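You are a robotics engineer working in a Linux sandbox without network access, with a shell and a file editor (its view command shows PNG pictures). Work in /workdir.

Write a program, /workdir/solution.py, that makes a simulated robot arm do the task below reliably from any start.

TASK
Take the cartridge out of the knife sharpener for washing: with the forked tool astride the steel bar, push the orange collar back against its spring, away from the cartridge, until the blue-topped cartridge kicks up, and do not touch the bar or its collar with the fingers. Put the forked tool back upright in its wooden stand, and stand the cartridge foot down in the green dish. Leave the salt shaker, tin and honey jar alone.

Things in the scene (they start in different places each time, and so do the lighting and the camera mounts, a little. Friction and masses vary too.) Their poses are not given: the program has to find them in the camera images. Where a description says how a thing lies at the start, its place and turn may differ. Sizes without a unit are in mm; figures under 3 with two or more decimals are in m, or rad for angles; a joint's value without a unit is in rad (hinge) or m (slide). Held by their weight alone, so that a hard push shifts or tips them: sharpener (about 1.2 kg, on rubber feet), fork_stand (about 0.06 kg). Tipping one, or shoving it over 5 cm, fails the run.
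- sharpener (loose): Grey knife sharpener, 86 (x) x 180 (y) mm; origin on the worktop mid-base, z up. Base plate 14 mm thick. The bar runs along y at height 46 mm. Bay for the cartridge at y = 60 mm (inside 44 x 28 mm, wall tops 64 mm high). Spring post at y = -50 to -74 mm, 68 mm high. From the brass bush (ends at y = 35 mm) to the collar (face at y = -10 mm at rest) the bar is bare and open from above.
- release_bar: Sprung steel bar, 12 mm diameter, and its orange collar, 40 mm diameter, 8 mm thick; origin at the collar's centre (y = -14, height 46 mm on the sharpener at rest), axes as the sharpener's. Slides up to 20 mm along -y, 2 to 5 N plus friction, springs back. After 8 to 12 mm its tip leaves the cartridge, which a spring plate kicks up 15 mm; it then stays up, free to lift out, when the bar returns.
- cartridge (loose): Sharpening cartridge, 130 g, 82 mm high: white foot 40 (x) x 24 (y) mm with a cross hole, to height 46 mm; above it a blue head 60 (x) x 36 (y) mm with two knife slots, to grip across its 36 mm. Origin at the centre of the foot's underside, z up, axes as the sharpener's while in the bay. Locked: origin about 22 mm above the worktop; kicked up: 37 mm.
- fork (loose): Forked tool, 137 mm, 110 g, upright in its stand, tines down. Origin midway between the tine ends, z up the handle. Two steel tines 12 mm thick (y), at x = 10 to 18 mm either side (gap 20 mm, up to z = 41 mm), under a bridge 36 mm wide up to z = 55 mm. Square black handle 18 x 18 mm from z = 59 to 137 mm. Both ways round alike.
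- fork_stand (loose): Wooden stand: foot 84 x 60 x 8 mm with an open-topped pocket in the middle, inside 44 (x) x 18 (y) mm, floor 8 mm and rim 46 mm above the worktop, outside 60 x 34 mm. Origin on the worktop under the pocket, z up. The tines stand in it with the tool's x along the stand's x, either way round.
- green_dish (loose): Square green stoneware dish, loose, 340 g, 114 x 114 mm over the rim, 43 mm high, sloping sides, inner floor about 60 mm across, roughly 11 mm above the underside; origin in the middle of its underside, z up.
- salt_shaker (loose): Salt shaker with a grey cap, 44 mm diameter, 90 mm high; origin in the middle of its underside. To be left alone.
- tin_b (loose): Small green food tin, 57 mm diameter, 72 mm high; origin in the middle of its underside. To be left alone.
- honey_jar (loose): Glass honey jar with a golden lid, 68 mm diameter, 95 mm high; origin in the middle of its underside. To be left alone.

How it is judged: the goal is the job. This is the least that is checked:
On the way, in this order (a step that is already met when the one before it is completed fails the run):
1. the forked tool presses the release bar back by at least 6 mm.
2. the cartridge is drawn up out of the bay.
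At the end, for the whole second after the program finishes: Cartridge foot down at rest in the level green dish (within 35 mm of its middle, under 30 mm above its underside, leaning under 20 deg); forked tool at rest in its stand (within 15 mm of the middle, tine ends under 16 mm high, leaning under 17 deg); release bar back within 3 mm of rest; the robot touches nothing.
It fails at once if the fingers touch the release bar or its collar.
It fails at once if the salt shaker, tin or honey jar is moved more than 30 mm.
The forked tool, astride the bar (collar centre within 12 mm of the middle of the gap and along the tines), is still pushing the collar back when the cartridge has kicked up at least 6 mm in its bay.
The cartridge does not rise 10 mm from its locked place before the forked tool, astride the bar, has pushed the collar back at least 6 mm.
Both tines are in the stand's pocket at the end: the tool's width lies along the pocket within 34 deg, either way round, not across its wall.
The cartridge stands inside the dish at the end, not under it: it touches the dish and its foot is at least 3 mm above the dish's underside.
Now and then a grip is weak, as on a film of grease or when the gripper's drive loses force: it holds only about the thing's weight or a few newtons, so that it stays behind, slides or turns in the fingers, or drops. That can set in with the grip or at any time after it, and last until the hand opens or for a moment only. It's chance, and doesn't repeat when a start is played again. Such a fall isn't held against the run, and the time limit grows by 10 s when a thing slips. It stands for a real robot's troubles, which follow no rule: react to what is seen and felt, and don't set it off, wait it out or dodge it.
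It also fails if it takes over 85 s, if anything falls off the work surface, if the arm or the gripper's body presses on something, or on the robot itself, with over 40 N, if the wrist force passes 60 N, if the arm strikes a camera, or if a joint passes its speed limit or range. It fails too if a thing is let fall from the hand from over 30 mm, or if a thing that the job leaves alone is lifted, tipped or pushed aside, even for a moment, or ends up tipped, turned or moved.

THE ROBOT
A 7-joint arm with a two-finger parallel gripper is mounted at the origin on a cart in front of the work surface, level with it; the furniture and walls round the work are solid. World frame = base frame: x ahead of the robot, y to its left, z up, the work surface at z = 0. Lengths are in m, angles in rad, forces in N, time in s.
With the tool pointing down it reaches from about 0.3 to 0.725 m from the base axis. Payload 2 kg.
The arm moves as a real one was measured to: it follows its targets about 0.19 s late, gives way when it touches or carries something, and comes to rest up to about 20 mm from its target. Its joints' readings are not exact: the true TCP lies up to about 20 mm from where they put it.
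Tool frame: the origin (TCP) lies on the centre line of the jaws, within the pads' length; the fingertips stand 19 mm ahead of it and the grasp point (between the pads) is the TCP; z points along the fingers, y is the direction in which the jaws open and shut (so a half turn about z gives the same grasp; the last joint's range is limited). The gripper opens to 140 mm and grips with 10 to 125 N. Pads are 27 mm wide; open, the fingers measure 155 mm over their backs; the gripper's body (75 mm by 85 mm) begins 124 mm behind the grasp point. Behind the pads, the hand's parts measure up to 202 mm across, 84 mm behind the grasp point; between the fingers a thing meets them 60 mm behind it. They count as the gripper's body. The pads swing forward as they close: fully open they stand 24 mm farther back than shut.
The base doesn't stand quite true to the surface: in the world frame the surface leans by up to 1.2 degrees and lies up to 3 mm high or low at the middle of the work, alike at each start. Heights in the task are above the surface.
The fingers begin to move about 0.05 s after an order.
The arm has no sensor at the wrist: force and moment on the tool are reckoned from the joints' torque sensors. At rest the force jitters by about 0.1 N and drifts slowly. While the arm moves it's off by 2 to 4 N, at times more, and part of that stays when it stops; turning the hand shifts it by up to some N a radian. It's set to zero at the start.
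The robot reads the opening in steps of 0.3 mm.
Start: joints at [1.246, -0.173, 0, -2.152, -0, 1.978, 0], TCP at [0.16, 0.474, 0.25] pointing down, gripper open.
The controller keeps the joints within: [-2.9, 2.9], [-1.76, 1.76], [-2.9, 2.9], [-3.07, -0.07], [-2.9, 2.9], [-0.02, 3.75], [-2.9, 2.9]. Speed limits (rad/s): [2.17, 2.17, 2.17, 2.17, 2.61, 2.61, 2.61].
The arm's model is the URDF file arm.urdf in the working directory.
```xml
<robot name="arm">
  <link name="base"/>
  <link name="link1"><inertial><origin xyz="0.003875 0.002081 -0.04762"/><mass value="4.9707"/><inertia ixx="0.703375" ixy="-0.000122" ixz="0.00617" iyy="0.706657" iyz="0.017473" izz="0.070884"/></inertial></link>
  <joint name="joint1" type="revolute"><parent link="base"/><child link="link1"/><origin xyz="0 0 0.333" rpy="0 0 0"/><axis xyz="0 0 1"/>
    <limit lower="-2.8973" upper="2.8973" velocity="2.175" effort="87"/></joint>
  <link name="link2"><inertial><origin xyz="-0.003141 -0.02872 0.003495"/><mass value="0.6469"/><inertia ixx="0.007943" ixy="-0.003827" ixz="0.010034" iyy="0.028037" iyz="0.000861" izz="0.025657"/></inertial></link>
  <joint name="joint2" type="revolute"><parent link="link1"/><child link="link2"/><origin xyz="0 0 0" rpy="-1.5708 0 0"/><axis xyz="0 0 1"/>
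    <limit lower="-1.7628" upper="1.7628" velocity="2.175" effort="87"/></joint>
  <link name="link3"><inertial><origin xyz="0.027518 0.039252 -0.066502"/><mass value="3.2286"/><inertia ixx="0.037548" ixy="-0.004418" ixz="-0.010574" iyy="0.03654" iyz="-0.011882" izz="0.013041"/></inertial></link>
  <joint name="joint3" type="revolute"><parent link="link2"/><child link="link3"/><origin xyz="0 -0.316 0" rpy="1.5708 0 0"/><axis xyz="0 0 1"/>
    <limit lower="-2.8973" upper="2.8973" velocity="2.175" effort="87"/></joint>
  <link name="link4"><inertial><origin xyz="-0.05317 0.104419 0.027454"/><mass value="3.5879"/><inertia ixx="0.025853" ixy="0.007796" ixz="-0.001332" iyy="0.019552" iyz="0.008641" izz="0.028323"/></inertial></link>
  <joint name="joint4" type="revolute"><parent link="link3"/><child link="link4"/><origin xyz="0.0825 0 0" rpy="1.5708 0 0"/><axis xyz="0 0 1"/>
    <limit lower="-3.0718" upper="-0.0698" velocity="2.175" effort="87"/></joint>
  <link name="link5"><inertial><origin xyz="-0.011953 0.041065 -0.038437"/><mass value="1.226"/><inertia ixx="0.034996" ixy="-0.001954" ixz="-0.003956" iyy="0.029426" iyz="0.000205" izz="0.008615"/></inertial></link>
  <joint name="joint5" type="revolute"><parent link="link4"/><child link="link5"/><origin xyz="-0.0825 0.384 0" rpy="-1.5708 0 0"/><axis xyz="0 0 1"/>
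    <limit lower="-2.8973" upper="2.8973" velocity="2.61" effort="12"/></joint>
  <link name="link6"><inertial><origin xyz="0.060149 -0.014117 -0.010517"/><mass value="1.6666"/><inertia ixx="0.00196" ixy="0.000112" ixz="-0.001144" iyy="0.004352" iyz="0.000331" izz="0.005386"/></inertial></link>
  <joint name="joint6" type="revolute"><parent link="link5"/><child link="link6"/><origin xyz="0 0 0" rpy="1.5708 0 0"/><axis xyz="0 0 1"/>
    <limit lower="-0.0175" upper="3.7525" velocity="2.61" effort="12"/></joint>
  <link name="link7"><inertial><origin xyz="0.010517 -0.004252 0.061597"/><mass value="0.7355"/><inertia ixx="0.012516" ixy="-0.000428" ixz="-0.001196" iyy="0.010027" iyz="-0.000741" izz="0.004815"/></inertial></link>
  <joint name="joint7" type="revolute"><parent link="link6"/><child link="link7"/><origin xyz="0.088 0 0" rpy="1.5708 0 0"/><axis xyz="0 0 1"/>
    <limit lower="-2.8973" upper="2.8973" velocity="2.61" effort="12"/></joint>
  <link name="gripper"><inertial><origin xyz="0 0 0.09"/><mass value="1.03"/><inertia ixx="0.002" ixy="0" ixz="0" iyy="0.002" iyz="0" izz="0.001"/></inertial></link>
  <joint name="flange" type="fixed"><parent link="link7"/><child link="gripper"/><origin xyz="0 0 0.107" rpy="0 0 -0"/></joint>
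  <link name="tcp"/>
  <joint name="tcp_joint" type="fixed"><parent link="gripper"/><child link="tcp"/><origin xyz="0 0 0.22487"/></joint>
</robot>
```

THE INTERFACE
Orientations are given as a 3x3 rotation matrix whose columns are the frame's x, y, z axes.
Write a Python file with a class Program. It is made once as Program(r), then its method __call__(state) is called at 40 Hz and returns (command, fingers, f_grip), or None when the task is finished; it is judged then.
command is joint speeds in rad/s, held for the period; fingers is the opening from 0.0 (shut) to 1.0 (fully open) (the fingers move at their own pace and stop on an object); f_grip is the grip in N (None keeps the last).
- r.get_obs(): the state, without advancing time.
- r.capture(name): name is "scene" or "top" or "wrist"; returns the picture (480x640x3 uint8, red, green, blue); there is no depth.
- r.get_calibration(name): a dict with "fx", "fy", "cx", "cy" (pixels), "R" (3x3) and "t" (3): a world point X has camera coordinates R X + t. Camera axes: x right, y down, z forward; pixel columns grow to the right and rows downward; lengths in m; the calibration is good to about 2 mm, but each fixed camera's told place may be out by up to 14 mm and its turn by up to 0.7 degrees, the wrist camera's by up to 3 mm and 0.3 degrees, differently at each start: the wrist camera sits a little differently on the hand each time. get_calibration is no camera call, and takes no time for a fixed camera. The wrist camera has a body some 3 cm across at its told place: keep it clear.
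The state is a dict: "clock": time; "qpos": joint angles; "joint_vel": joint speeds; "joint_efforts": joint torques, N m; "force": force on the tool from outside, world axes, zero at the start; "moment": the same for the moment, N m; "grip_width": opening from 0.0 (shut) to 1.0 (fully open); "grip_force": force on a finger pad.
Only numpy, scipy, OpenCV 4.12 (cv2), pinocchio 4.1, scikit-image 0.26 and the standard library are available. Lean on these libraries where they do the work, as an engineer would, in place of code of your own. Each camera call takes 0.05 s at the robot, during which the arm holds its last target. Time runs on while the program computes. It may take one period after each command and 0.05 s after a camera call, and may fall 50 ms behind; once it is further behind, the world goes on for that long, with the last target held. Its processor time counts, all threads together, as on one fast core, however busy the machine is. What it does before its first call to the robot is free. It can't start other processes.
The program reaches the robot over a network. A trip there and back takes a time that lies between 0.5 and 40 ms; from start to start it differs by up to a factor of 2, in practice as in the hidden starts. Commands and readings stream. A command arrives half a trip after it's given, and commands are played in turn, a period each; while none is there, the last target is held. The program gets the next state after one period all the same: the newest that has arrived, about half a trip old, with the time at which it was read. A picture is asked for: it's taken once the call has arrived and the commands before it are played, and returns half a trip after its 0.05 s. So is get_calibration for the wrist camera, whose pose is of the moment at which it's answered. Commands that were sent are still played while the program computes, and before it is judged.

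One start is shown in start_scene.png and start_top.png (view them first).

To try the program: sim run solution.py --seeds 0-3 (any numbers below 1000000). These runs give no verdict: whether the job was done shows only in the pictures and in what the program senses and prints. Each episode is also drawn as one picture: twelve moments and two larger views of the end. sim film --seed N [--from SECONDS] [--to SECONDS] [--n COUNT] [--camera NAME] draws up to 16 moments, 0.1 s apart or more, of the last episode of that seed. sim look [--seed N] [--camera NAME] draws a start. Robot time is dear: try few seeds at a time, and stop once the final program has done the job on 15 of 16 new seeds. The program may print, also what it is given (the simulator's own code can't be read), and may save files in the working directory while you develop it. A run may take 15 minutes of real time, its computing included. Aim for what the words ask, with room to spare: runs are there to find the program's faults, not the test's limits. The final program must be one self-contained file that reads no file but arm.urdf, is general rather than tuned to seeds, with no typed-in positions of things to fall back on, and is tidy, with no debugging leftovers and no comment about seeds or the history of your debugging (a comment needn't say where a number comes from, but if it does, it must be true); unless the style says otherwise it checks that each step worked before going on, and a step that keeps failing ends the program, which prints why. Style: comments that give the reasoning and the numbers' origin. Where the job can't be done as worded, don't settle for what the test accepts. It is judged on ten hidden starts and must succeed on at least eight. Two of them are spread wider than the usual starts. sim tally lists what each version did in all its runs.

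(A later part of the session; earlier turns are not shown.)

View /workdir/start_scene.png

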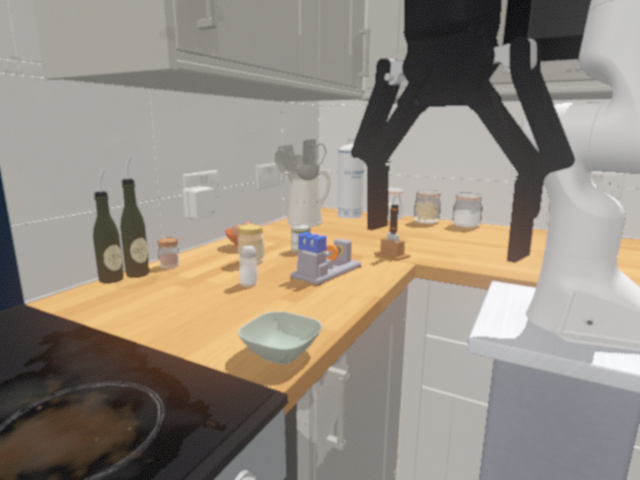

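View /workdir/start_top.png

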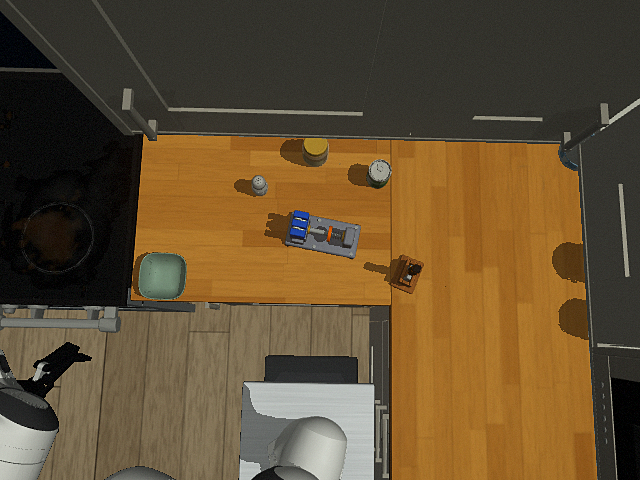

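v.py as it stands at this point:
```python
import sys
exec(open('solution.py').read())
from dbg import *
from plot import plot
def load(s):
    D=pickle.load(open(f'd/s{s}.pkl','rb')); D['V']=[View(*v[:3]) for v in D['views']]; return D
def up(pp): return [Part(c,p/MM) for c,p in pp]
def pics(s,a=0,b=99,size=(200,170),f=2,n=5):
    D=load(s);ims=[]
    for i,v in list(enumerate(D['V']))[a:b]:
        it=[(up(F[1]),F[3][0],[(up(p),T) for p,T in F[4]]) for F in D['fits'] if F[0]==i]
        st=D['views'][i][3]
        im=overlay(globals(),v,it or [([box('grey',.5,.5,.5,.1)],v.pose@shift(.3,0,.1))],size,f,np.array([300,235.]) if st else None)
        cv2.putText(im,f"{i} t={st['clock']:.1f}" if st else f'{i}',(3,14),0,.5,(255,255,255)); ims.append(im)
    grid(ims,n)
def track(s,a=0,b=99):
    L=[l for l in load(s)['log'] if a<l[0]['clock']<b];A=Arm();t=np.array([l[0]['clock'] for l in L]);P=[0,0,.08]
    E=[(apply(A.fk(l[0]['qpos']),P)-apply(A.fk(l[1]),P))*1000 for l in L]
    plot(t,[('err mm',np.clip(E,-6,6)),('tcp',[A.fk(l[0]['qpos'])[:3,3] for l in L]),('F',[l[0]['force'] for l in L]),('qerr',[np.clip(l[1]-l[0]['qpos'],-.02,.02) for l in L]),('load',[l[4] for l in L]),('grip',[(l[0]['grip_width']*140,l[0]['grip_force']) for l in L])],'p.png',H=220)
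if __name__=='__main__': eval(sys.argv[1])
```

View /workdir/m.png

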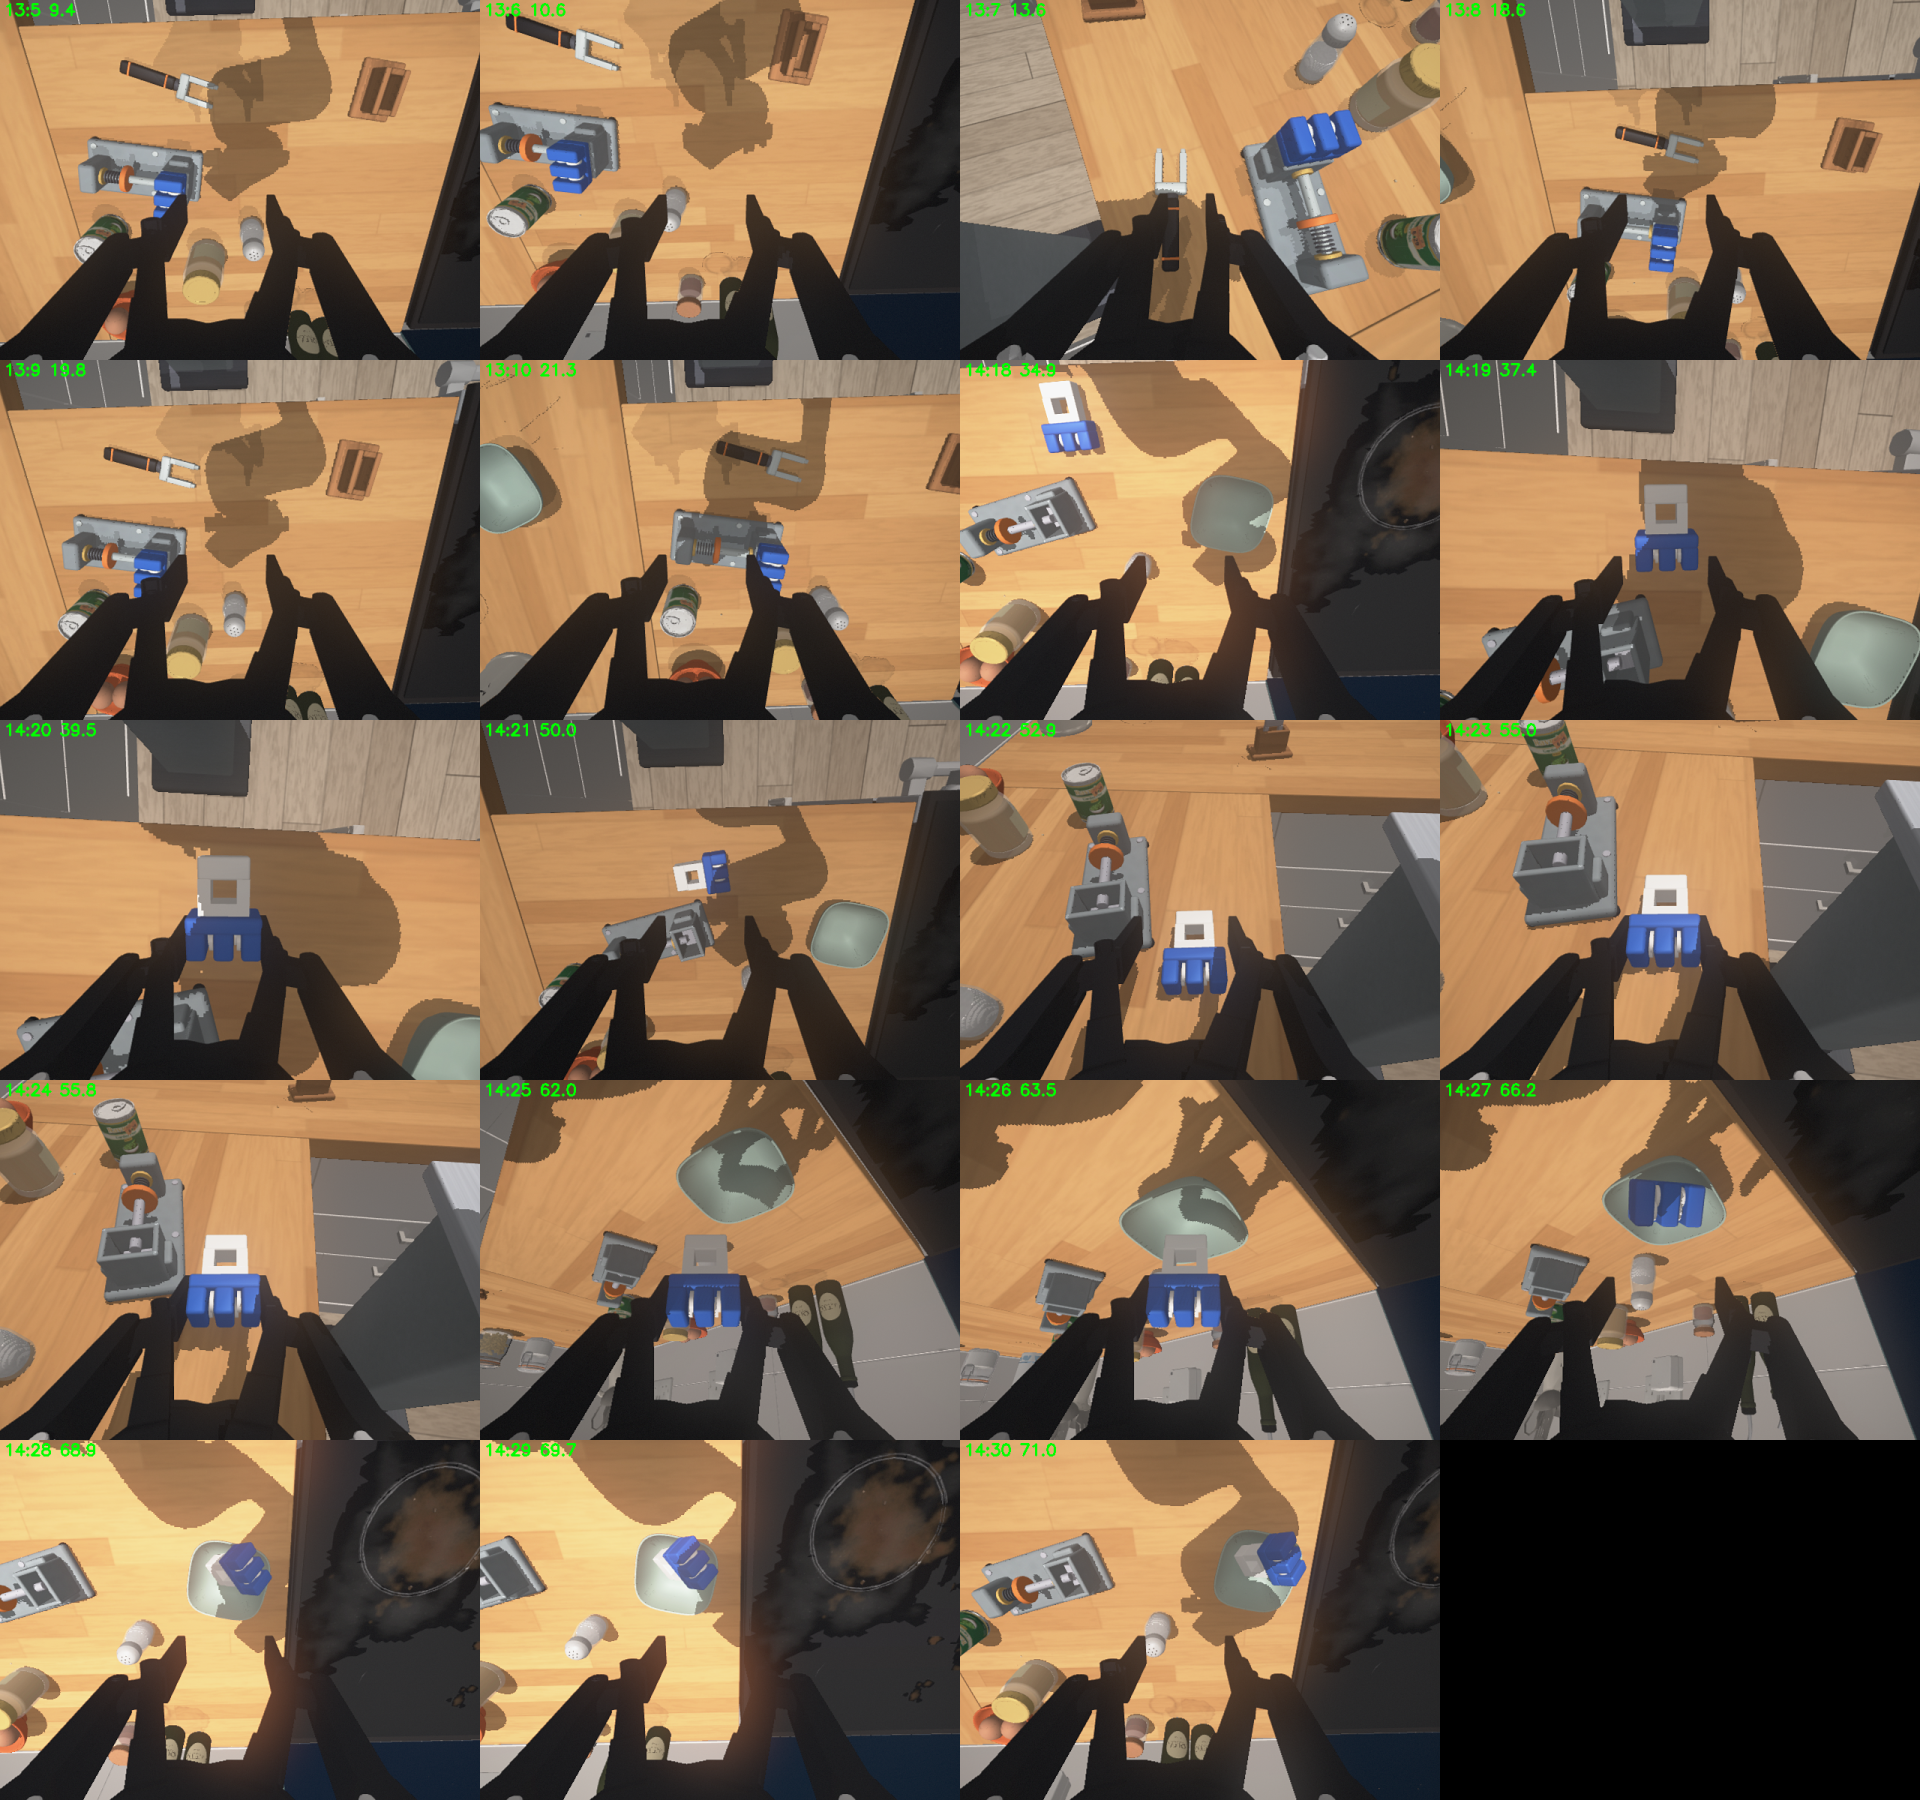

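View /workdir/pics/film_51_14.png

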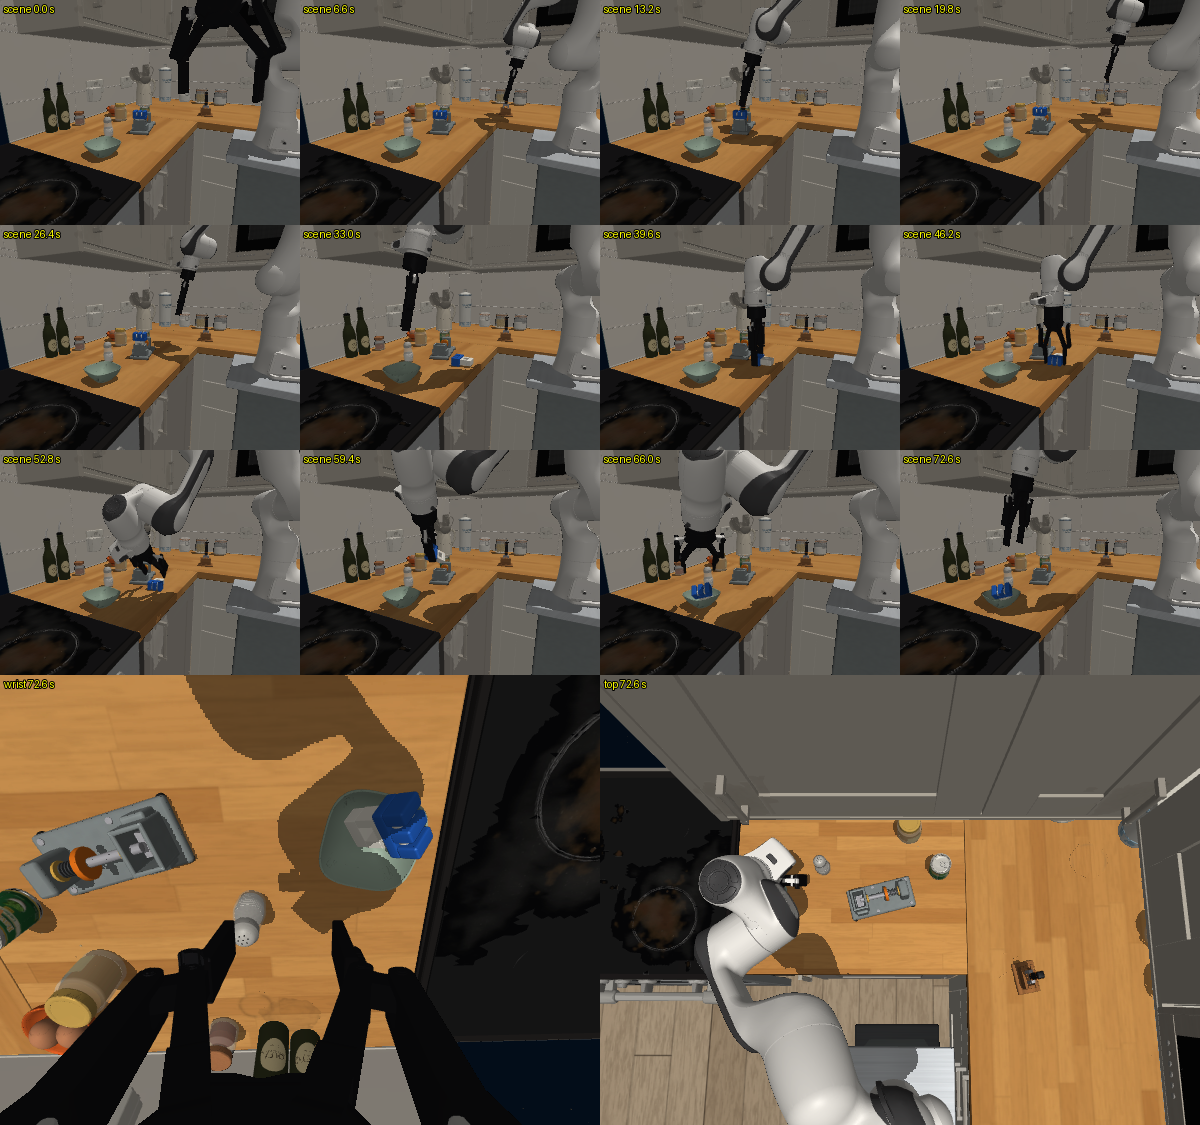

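```bash
cd /workdir; cat > t.py <<'E'
exec(open('v.py').read().split("if __name")[0])
ims=[]
D=load(14)
for k in (19,22,24,25):
    v=D['V'][k];F=[F for F in D['fits'] if F[0]==k and F[1][0][0]=='blue'][-1];scr=[(up(p),T) for p,T in F[4]]
    print(k,show(F[2]),show(F[3][0]),F[3][1],F[3][0][:3,2])
    ims.append(overlay(globals(),v,[(CARTRIDGE.parts,F[3][0],scr)],(140,160),3))
D=load(13)
for k,c in ((5,(220,110)),(8,(290,190))):
    v=D['V'][k];im=v.image.copy()
    for m in (None,'black','grey'):
        if m: v.image=np.dstack([np.uint8(np.clip(v.map(m)*200,0,255))]*3)
        ims.append(overlay(globals(),v,[(FOOT,shift(5,5,-1))],(140,160),3,np.array(c)))
    print(im[c[1]-30:c[1]+5:2,c[0]-30].tolist(),np.exp(v.wood_bright))
v=D['V'][7];F=[F for F in D['fits'] if F[0]==7][-1];ims.append(overlay(globals(),v,[(FORK.parts,F[3][0])],(140,160),3))
grid(ims,4)
E
python3 t.py
```

View /workdir/m.png

```text
19 [377.43 124.66  18.45] [94.68 -3.93 89.12] [377.72 124.06  18.36] [95.12 -1.13 89.89] 0.8796992481203008 [1.   0.09 0.  ]
22 [456.    78.08  17.02] [-172.26    2.73   94.87] [455.69  79.87  18.36] [-171.54    1.22   91.66] 1.0 [-0.15  0.99 -0.03]
24 [456.67  79.92  55.97] [-171.53    1.29   91.61] [456.64  80.19  55.93] [-171.39    1.25   90.93] 0 [-0.15  0.99 -0.02]
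25 [537.63 325.73 117.19] [44.9   0.16  0.07] [537.63 325.73 117.19] [44.9   0.16  0.07] 0 [0. 0. 1.]
[[220, 168, 112], [221, 171, 114], [207, 156, 105], [204, 154, 103], [79, 61, 45], [65, 56, 50], [82, 76, 72], [84, 77, 75], [82, 75, 73], [80, 73, 71], [79, 70, 68], [75, 67, 64], [69, 60, 54], [58, 49, 43], [224, 174, 115], [220, 170, 112], [219, 169, 113], [218, 167, 111]] 217.2774354220097
[[195, 149, 101], [196, 149, 101], [200, 151, 101], [204, 154, 104], [216, 165, 110], [204, 153, 103], [202, 153, 101], [55, 46, 37], [64, 52, 45], [85, 78, 76], [91, 83, 81], [84, 76, 75], [81, 72, 69], [75, 65, 63], [70, 61, 57], [103, 80, 58], [225, 175, 115], [219, 168, 112]] 210.36127471500987
```

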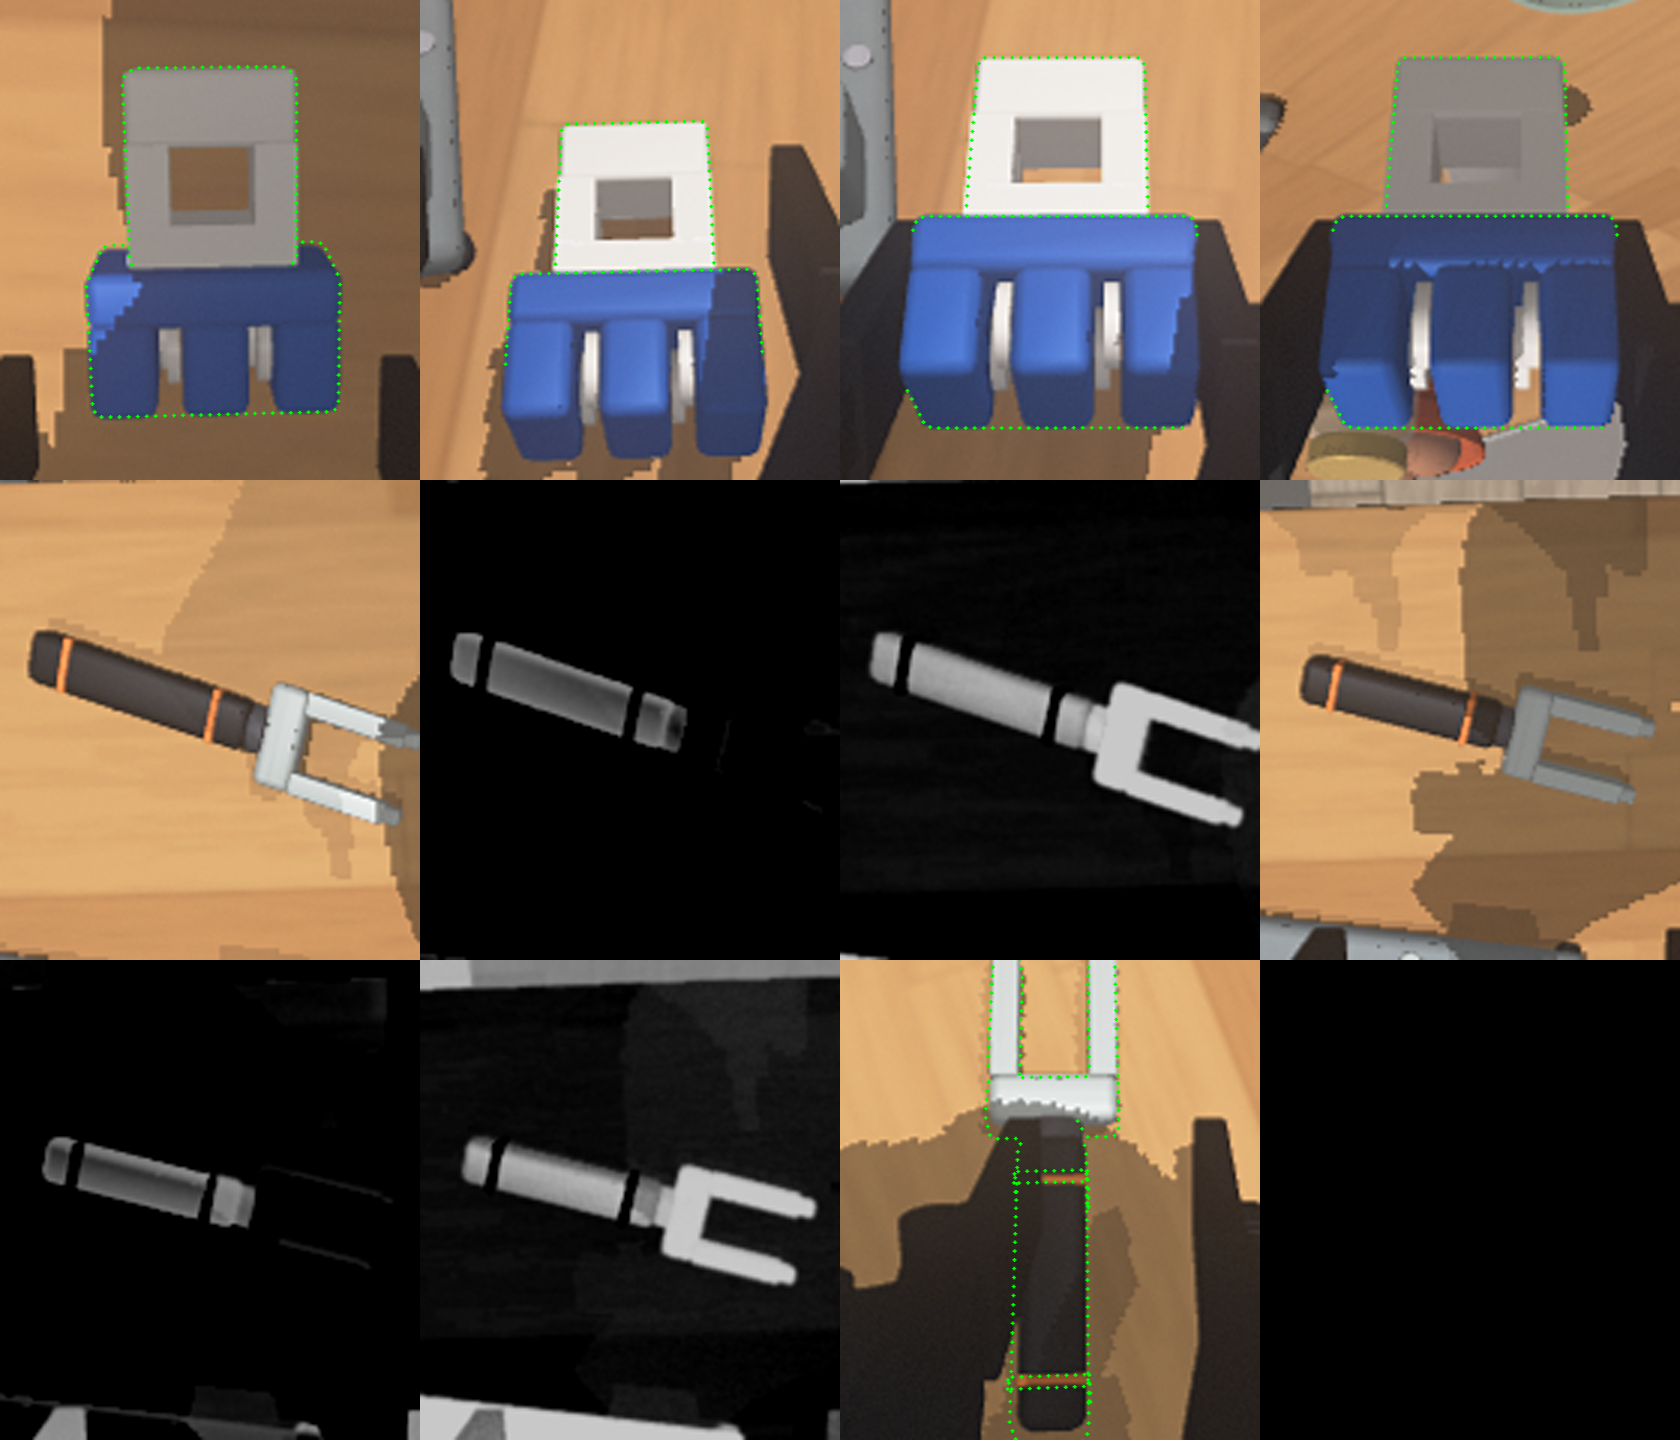

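```bash
cd /workdir; sim film --seed 14 --from 64.4 --to 66 --n 16 --camera wrist; python3 v.py 'track(14,62,67)'
```

```text
picture: /workdir/pics/part_1_14.png
```

View /workdir/pics/part_1_14.png

View /workdir/p.png

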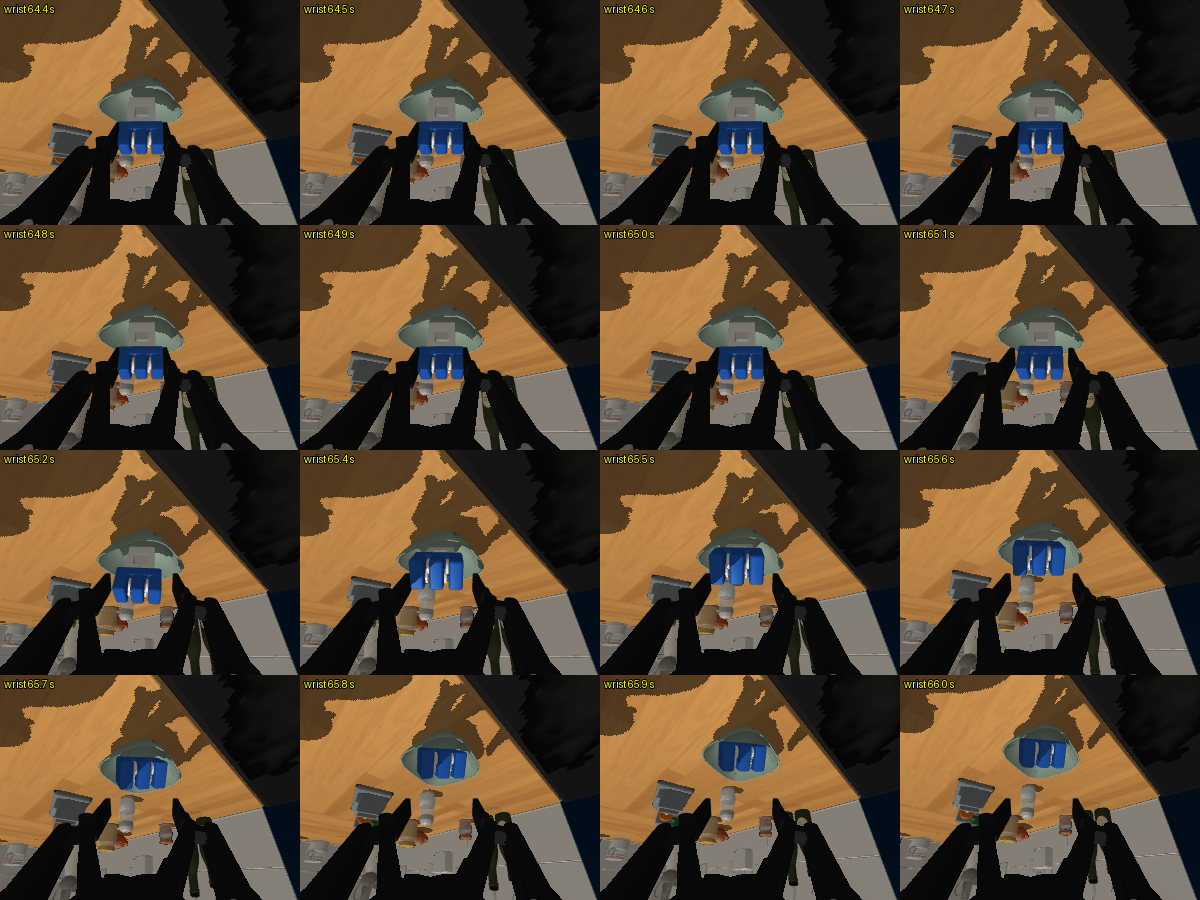

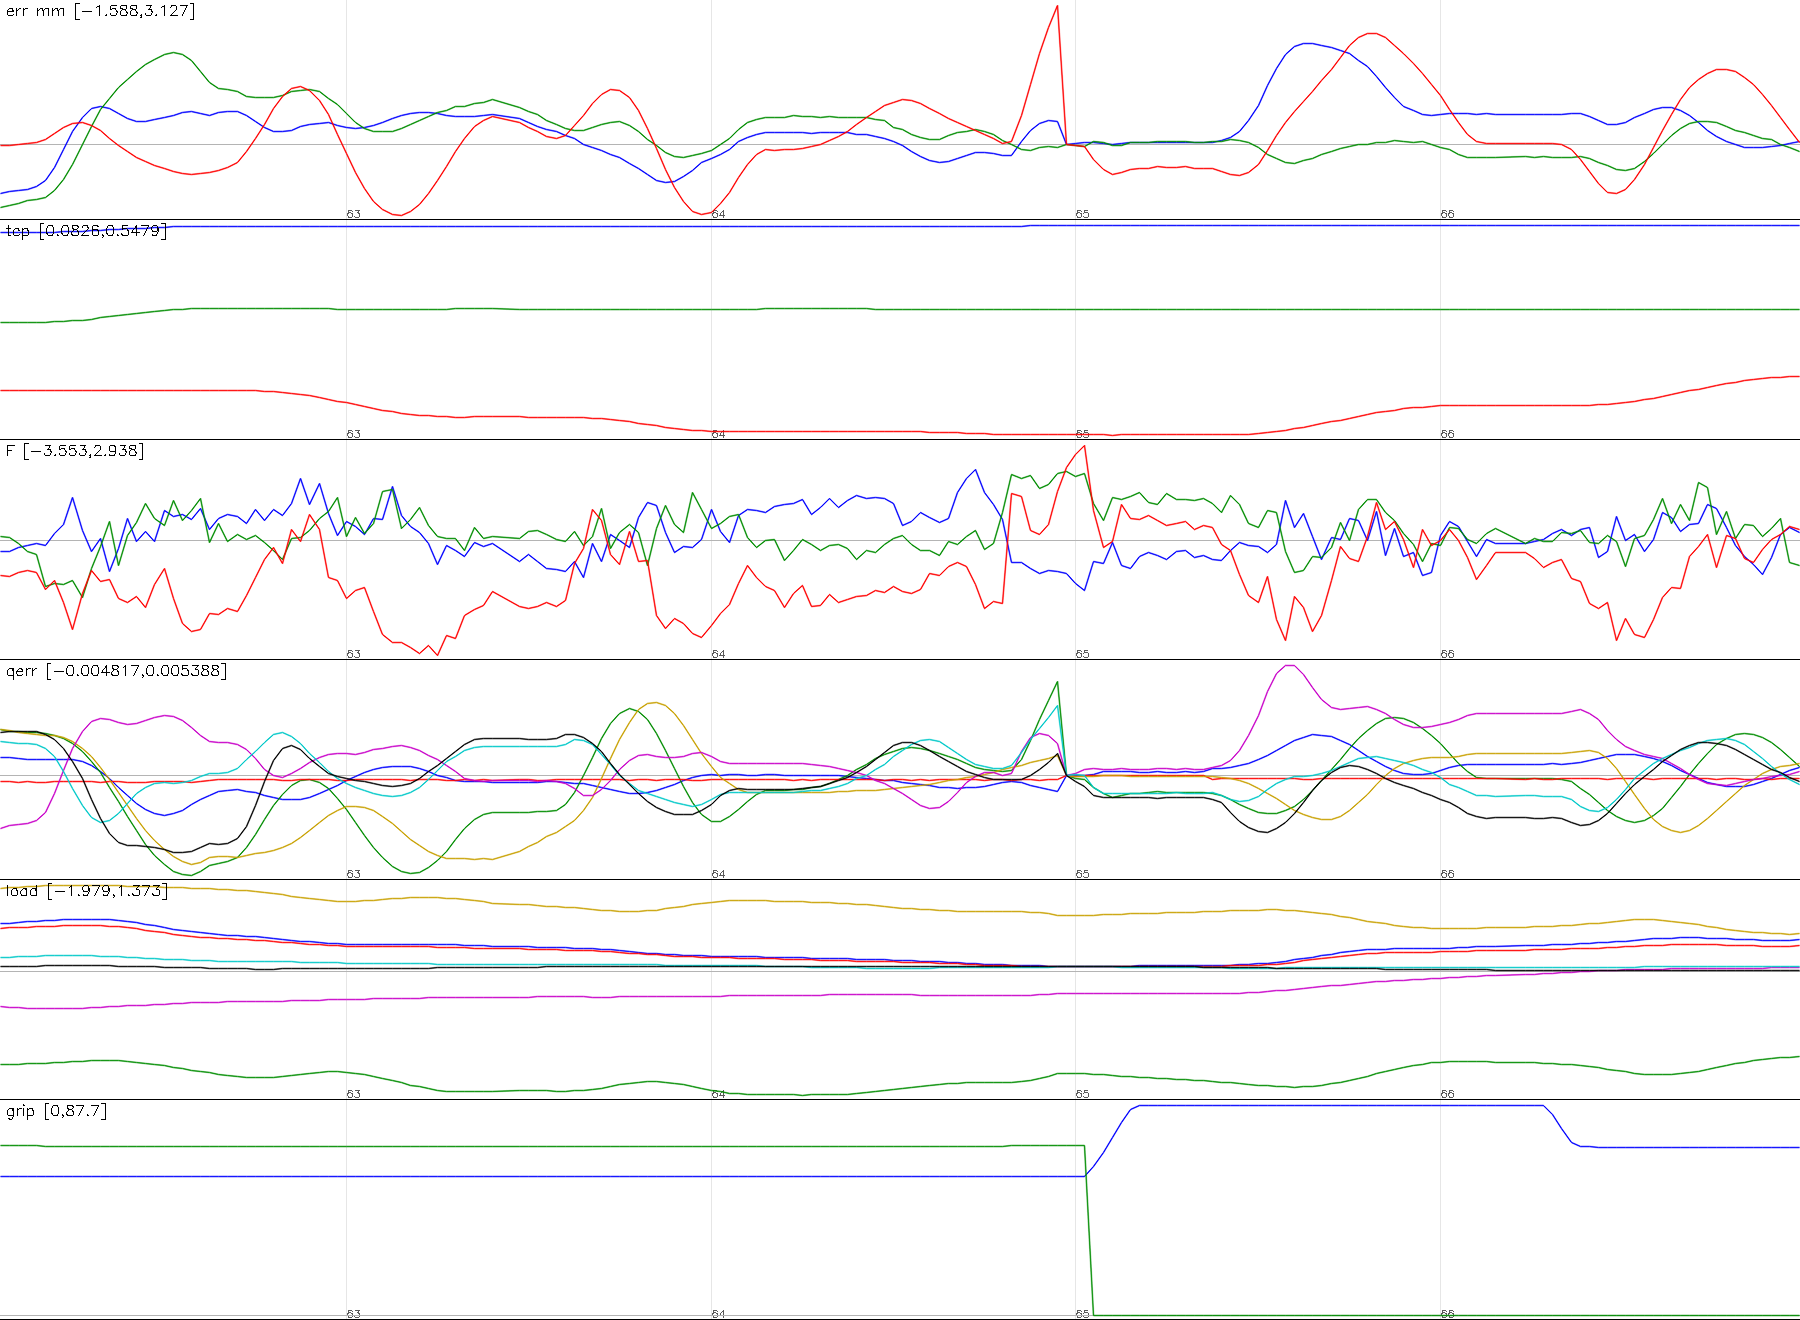

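```bash
cd /workdir; cat > t.py <<'E'
exec(open('v.py').read().split("if __name")[0])
ims=[]
D=load(14);T0=[F for F in D['fits'] if F[0]==26 and F[1][0][0]=='green'][-1][3][0]
for k in (25,26,27,18,29,30):
    v=D['V'][k];T=T0
    if k in (18,29,30): T,_=slide(v,DISH,T,30)
    T,sh=fit(v,DISH,T,[10,10,10,6,6,6],reaches=(6,4,3,2,2,2));print(k,show(T),sh,show(D['views'][k][4]),D['views'][k][3]['qpos'])
    ims.append(overlay(globals(),v,[(DISH,T)],(200,160),3))
grid(ims,3)
E
python3 t.py
```

View /workdir/m.png

```text
25 [554.2  354.22   6.23] [-11.73  -1.51  -0.1 ] 1.0 [531.24 332.18 180.32] [-45.11 -44.24 179.98] [ 0.9   0.32  0.   -1.87 -0.84  1.93  2.1 ]
26 [553.91 354.53   6.99] [-13.09  -1.    -0.33] 0.8378378378378378 [544.85 361.86 122.64] [ -41.78  -45.68 -178.9 ] [ 0.91  0.45  0.   -1.84 -0.92  2.03  2.17]
27 [553.2  354.94   7.58] [-11.84  -1.53   0.09] 0.9246575342465754 [546.44 360.8  148.17] [ -42.21  -46.16 -179.16] [ 0.91  0.43  0.   -1.82 -0.9   1.98  2.14]
18 [560.2  349.99   4.24] [-12.24  -2.5    0.41] 1.0 [540.95 290.17 225.12] [   0.04  -12.51 -179.97] [ 0.54  0.02  0.   -2.05 -0.14  2.26  0.62]
29 [563.68 349.46   5.32] [-12.32  -2.77   0.13] 0.9504132231404959 [560.17 399.59 225.28] [   0.03  -16.74 -179.93] [ 0.69  0.21 -0.   -1.83 -0.24  2.25  0.82]
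30 [558.11 349.18   4.5 ] [-12.31  -2.54   0.47] 0.8114754098360656 [559.57 255.05 225.67] [  0.01 -16.78 179.96] [ 0.48 -0.03 -0.   -2.14 -0.19  2.37  0.6 ]
```

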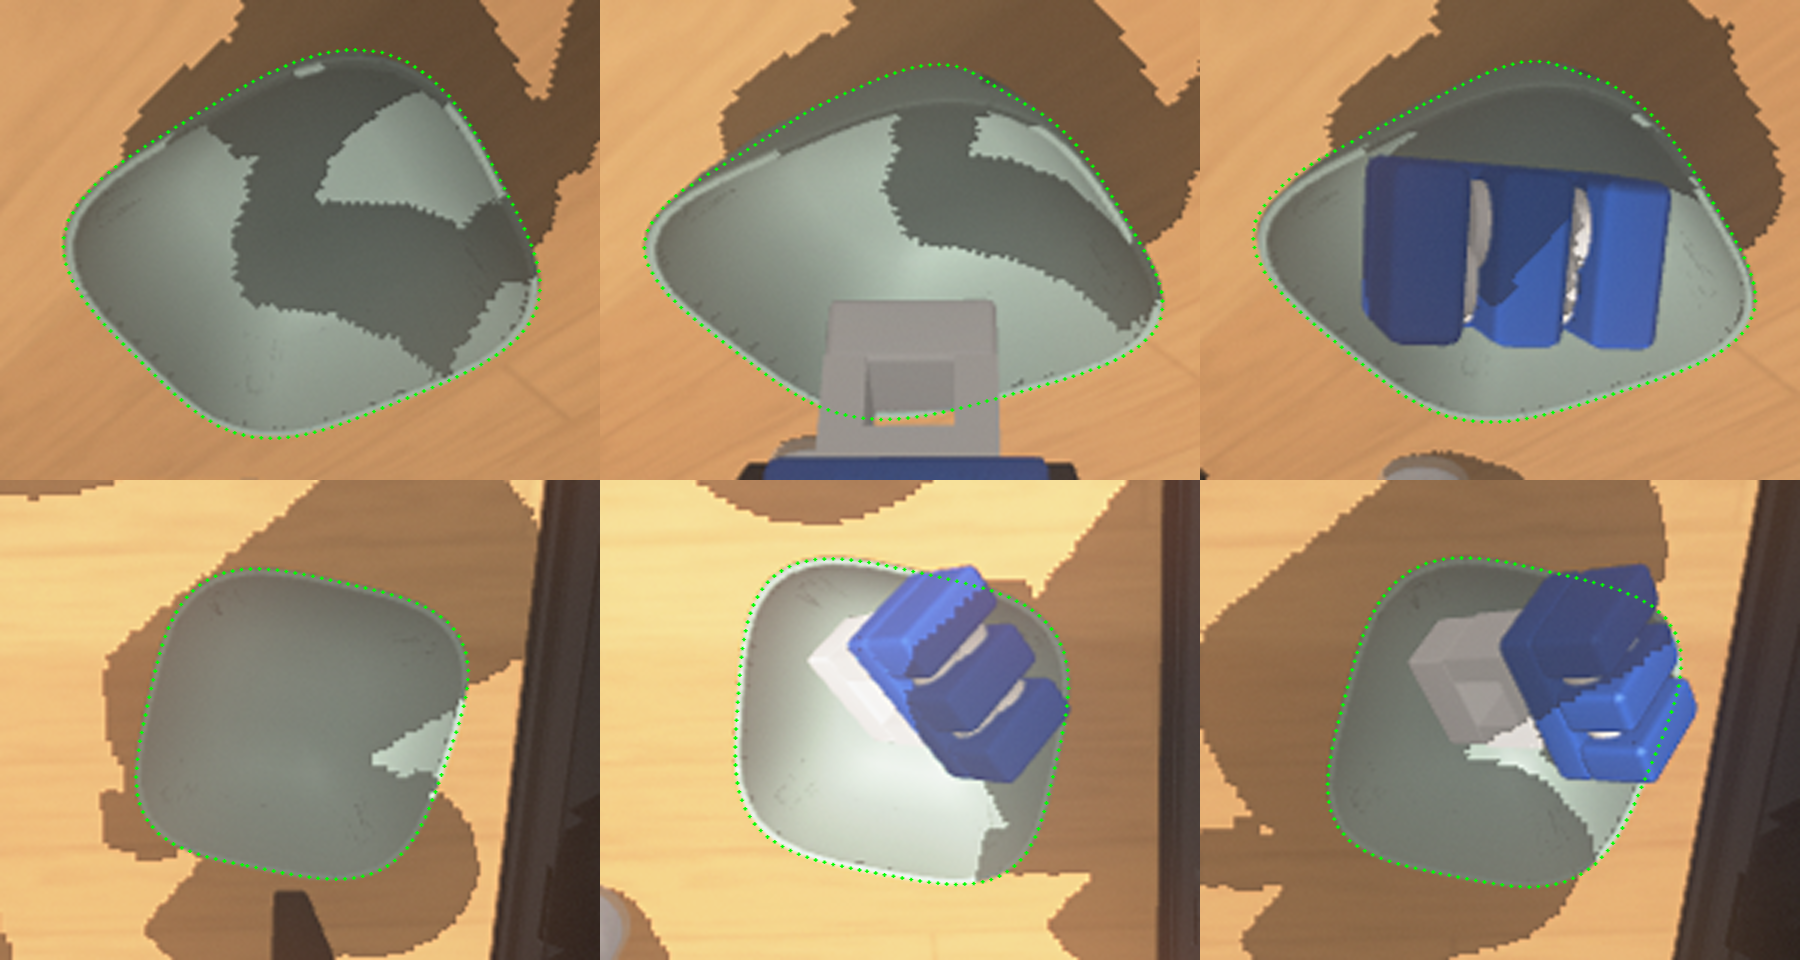

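```bash
cd /workdir; cat > t.py <<'E'
exec(open('v.py').read().split("if __name")[0])
ims=[]
D=load(14)
for k in (24,25):
    v=D['V'][k];F=[F for F in D['fits'] if F[0]==k and F[1][0][0]=='blue'][-1];scr=[(up(p),T) for p,T in F[4]];T0=F[3][0]
    for a in (-8,0,8):
        S=T0@shift(z=.05)@turn(x=a*DEG)@shift(z=-.05)
        T,sh=fit(v,CARTRIDGE.parts,S,[10,10,10,15,2,2],None,scr,(5,4,3,2,2,2));print(k,a,show(inv(T0)@T),sh)
        T,sh=fit(v,CARTRIDGE.parts,S,[10,10,10,.01,2,2],None,scr,(5,4,3,2,2,2));print('     ',sh)
        if k==24: ims.append(overlay(globals(),v,[(CARTRIDGE.parts,T,scr),([box('blue',29,(17,17.5),(58,81))],T),([box('grey',10,(11.9,12),(17,35))],T)],(130,140),5))
# final cartridge lean in the nominal runs
for s in (7,8,9,10,11,12):
    D=load(s);F=D['fits'][-1];v=D['V'][F[0]];di=[F for F in D['fits'] if F[1][0][0]=='green'][-1][3][0]
    T,sh=fit(v,CARTRIDGE.parts,F[3][0],[10,10,3,10,10,10],None,[(up(p),T) for p,T in F[4]]);print(s,show(inv(F[2])@T),sh)
grid(ims,3)
E
python3 t.py
```

View /workdir/m.png

```text
24 -8 [-0.15  0.2   0.01] [-0.21  0.23  0.11] 0.9008264462809917
      0.5675675675675675
24 0 [-0.16  0.25  0.03] [-0.21  0.24  0.12] 0.9090909090909091
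      0.8934426229508197
24 8 [-0.16 -0.04 -0.01] [-0.2   0.22 -0.04] 0.9008264462809917
      0.5590551181102362
25 -8 [-0.4   0.06  0.13] [-0.12  0.15 -0.34] 0.9338842975206612
      0.603448275862069
25 0 [-0.39  0.11  0.18] [-0.07  0.14 -0.37] 0.9338842975206612
      0.925
25 8 [-0.38  0.09  0.14] [-0.03  0.14 -0.33] 0.9338842975206612
      0.6
7 [ 0.82 -2.5   4.87] [-0.12 -3.53 -7.95] 0.9294117647058824
8 [ 2.61 -2.29  2.43] [-1.44 -0.22 -4.1 ] 0.8541666666666666
9 [ 1.81 -3.17  1.36] [-0.91 -1.67 -5.19] 0.8125
10 [ 1.08 -3.57  2.76] [-0.15 -2.41 -3.35] 0.9361702127659575
11 [ 0.95 -3.93  4.39] [-0.61 -3.38 -7.41] 0.9148936170212766
12 [ 2.08 -3.53  3.65] [-0.28 -2.72 -4.5 ] 0.8673469387755102
```

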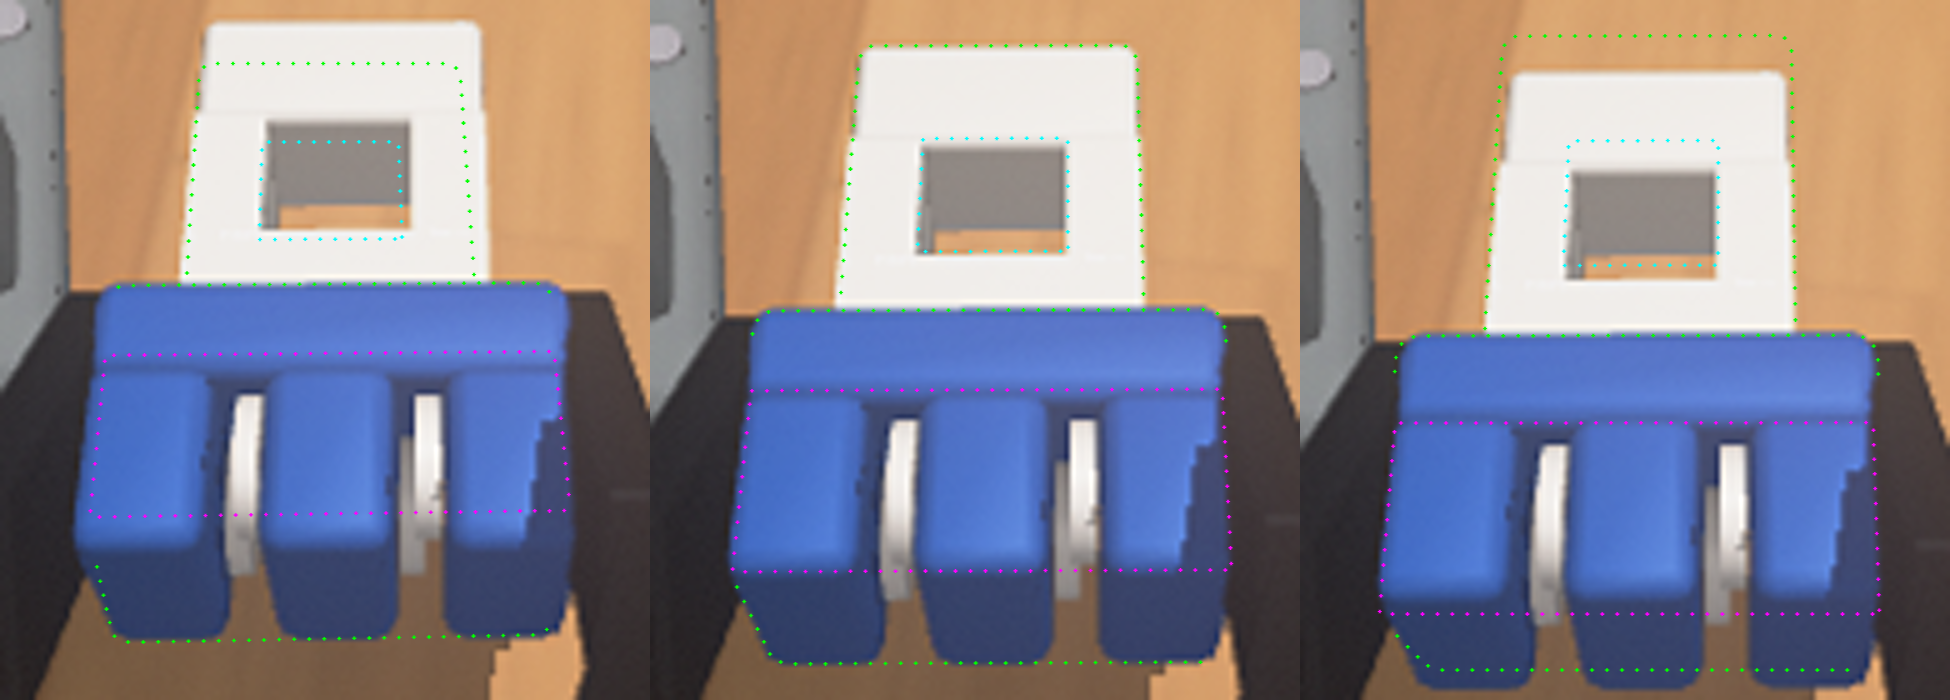

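```bash
cd /workdir; sim film --seed 11 --from 38.0 --to 39.5 --n 16 --camera wrist; python3 - <<'E'
import cv2,glob,os,numpy as np
f=max(glob.glob('pics/part*_11.png'),key=os.path.getmtime);I=cv2.imread(f)
T=[cv2.resize(I[r*225+70:r*225+190,c*300+90:c*300+190],None,fx=2.5,fy=2.5,interpolation=cv2.INTER_CUBIC) for r in range(4) for c in range(4)]
cv2.imwrite('m.png',np.vstack([np.hstack(T[:8]),np.hstack(T[8:])]))
for r in range(4):
  for c in range(4):
    t=I[r*225:r*225+225,c*300:c*300+300].astype(int);m=(t[...,0]-t[...,2]>25);m[:60]=0;m[:,:90]=0;m[:,200:]=0;y,x=np.nonzero(m);print(r*4+c,x.mean().round(1),y.mean().round(1),len(x))
E
```

View /workdir/m.png

```text
picture: /workdir/pics/part_2_11.png
0 140.6 134.0 1369
1 140.6 134.0 1369
2 140.6 134.0 1372
3 141.8 133.2 1379
4 147.7 131.4 1407
5 148.4 131.2 1407
6 145.3 131.9 1378
7 147.3 130.5 1367
8 148.0 126.7 1275
9 146.5 121.4 1101
10 147.5 116.0 983
11 146.5 112.5 895
12 147.1 110.9 850
13 146.8 110.7 825
14 147.1 110.6 836
15 146.8 110.7 834
```

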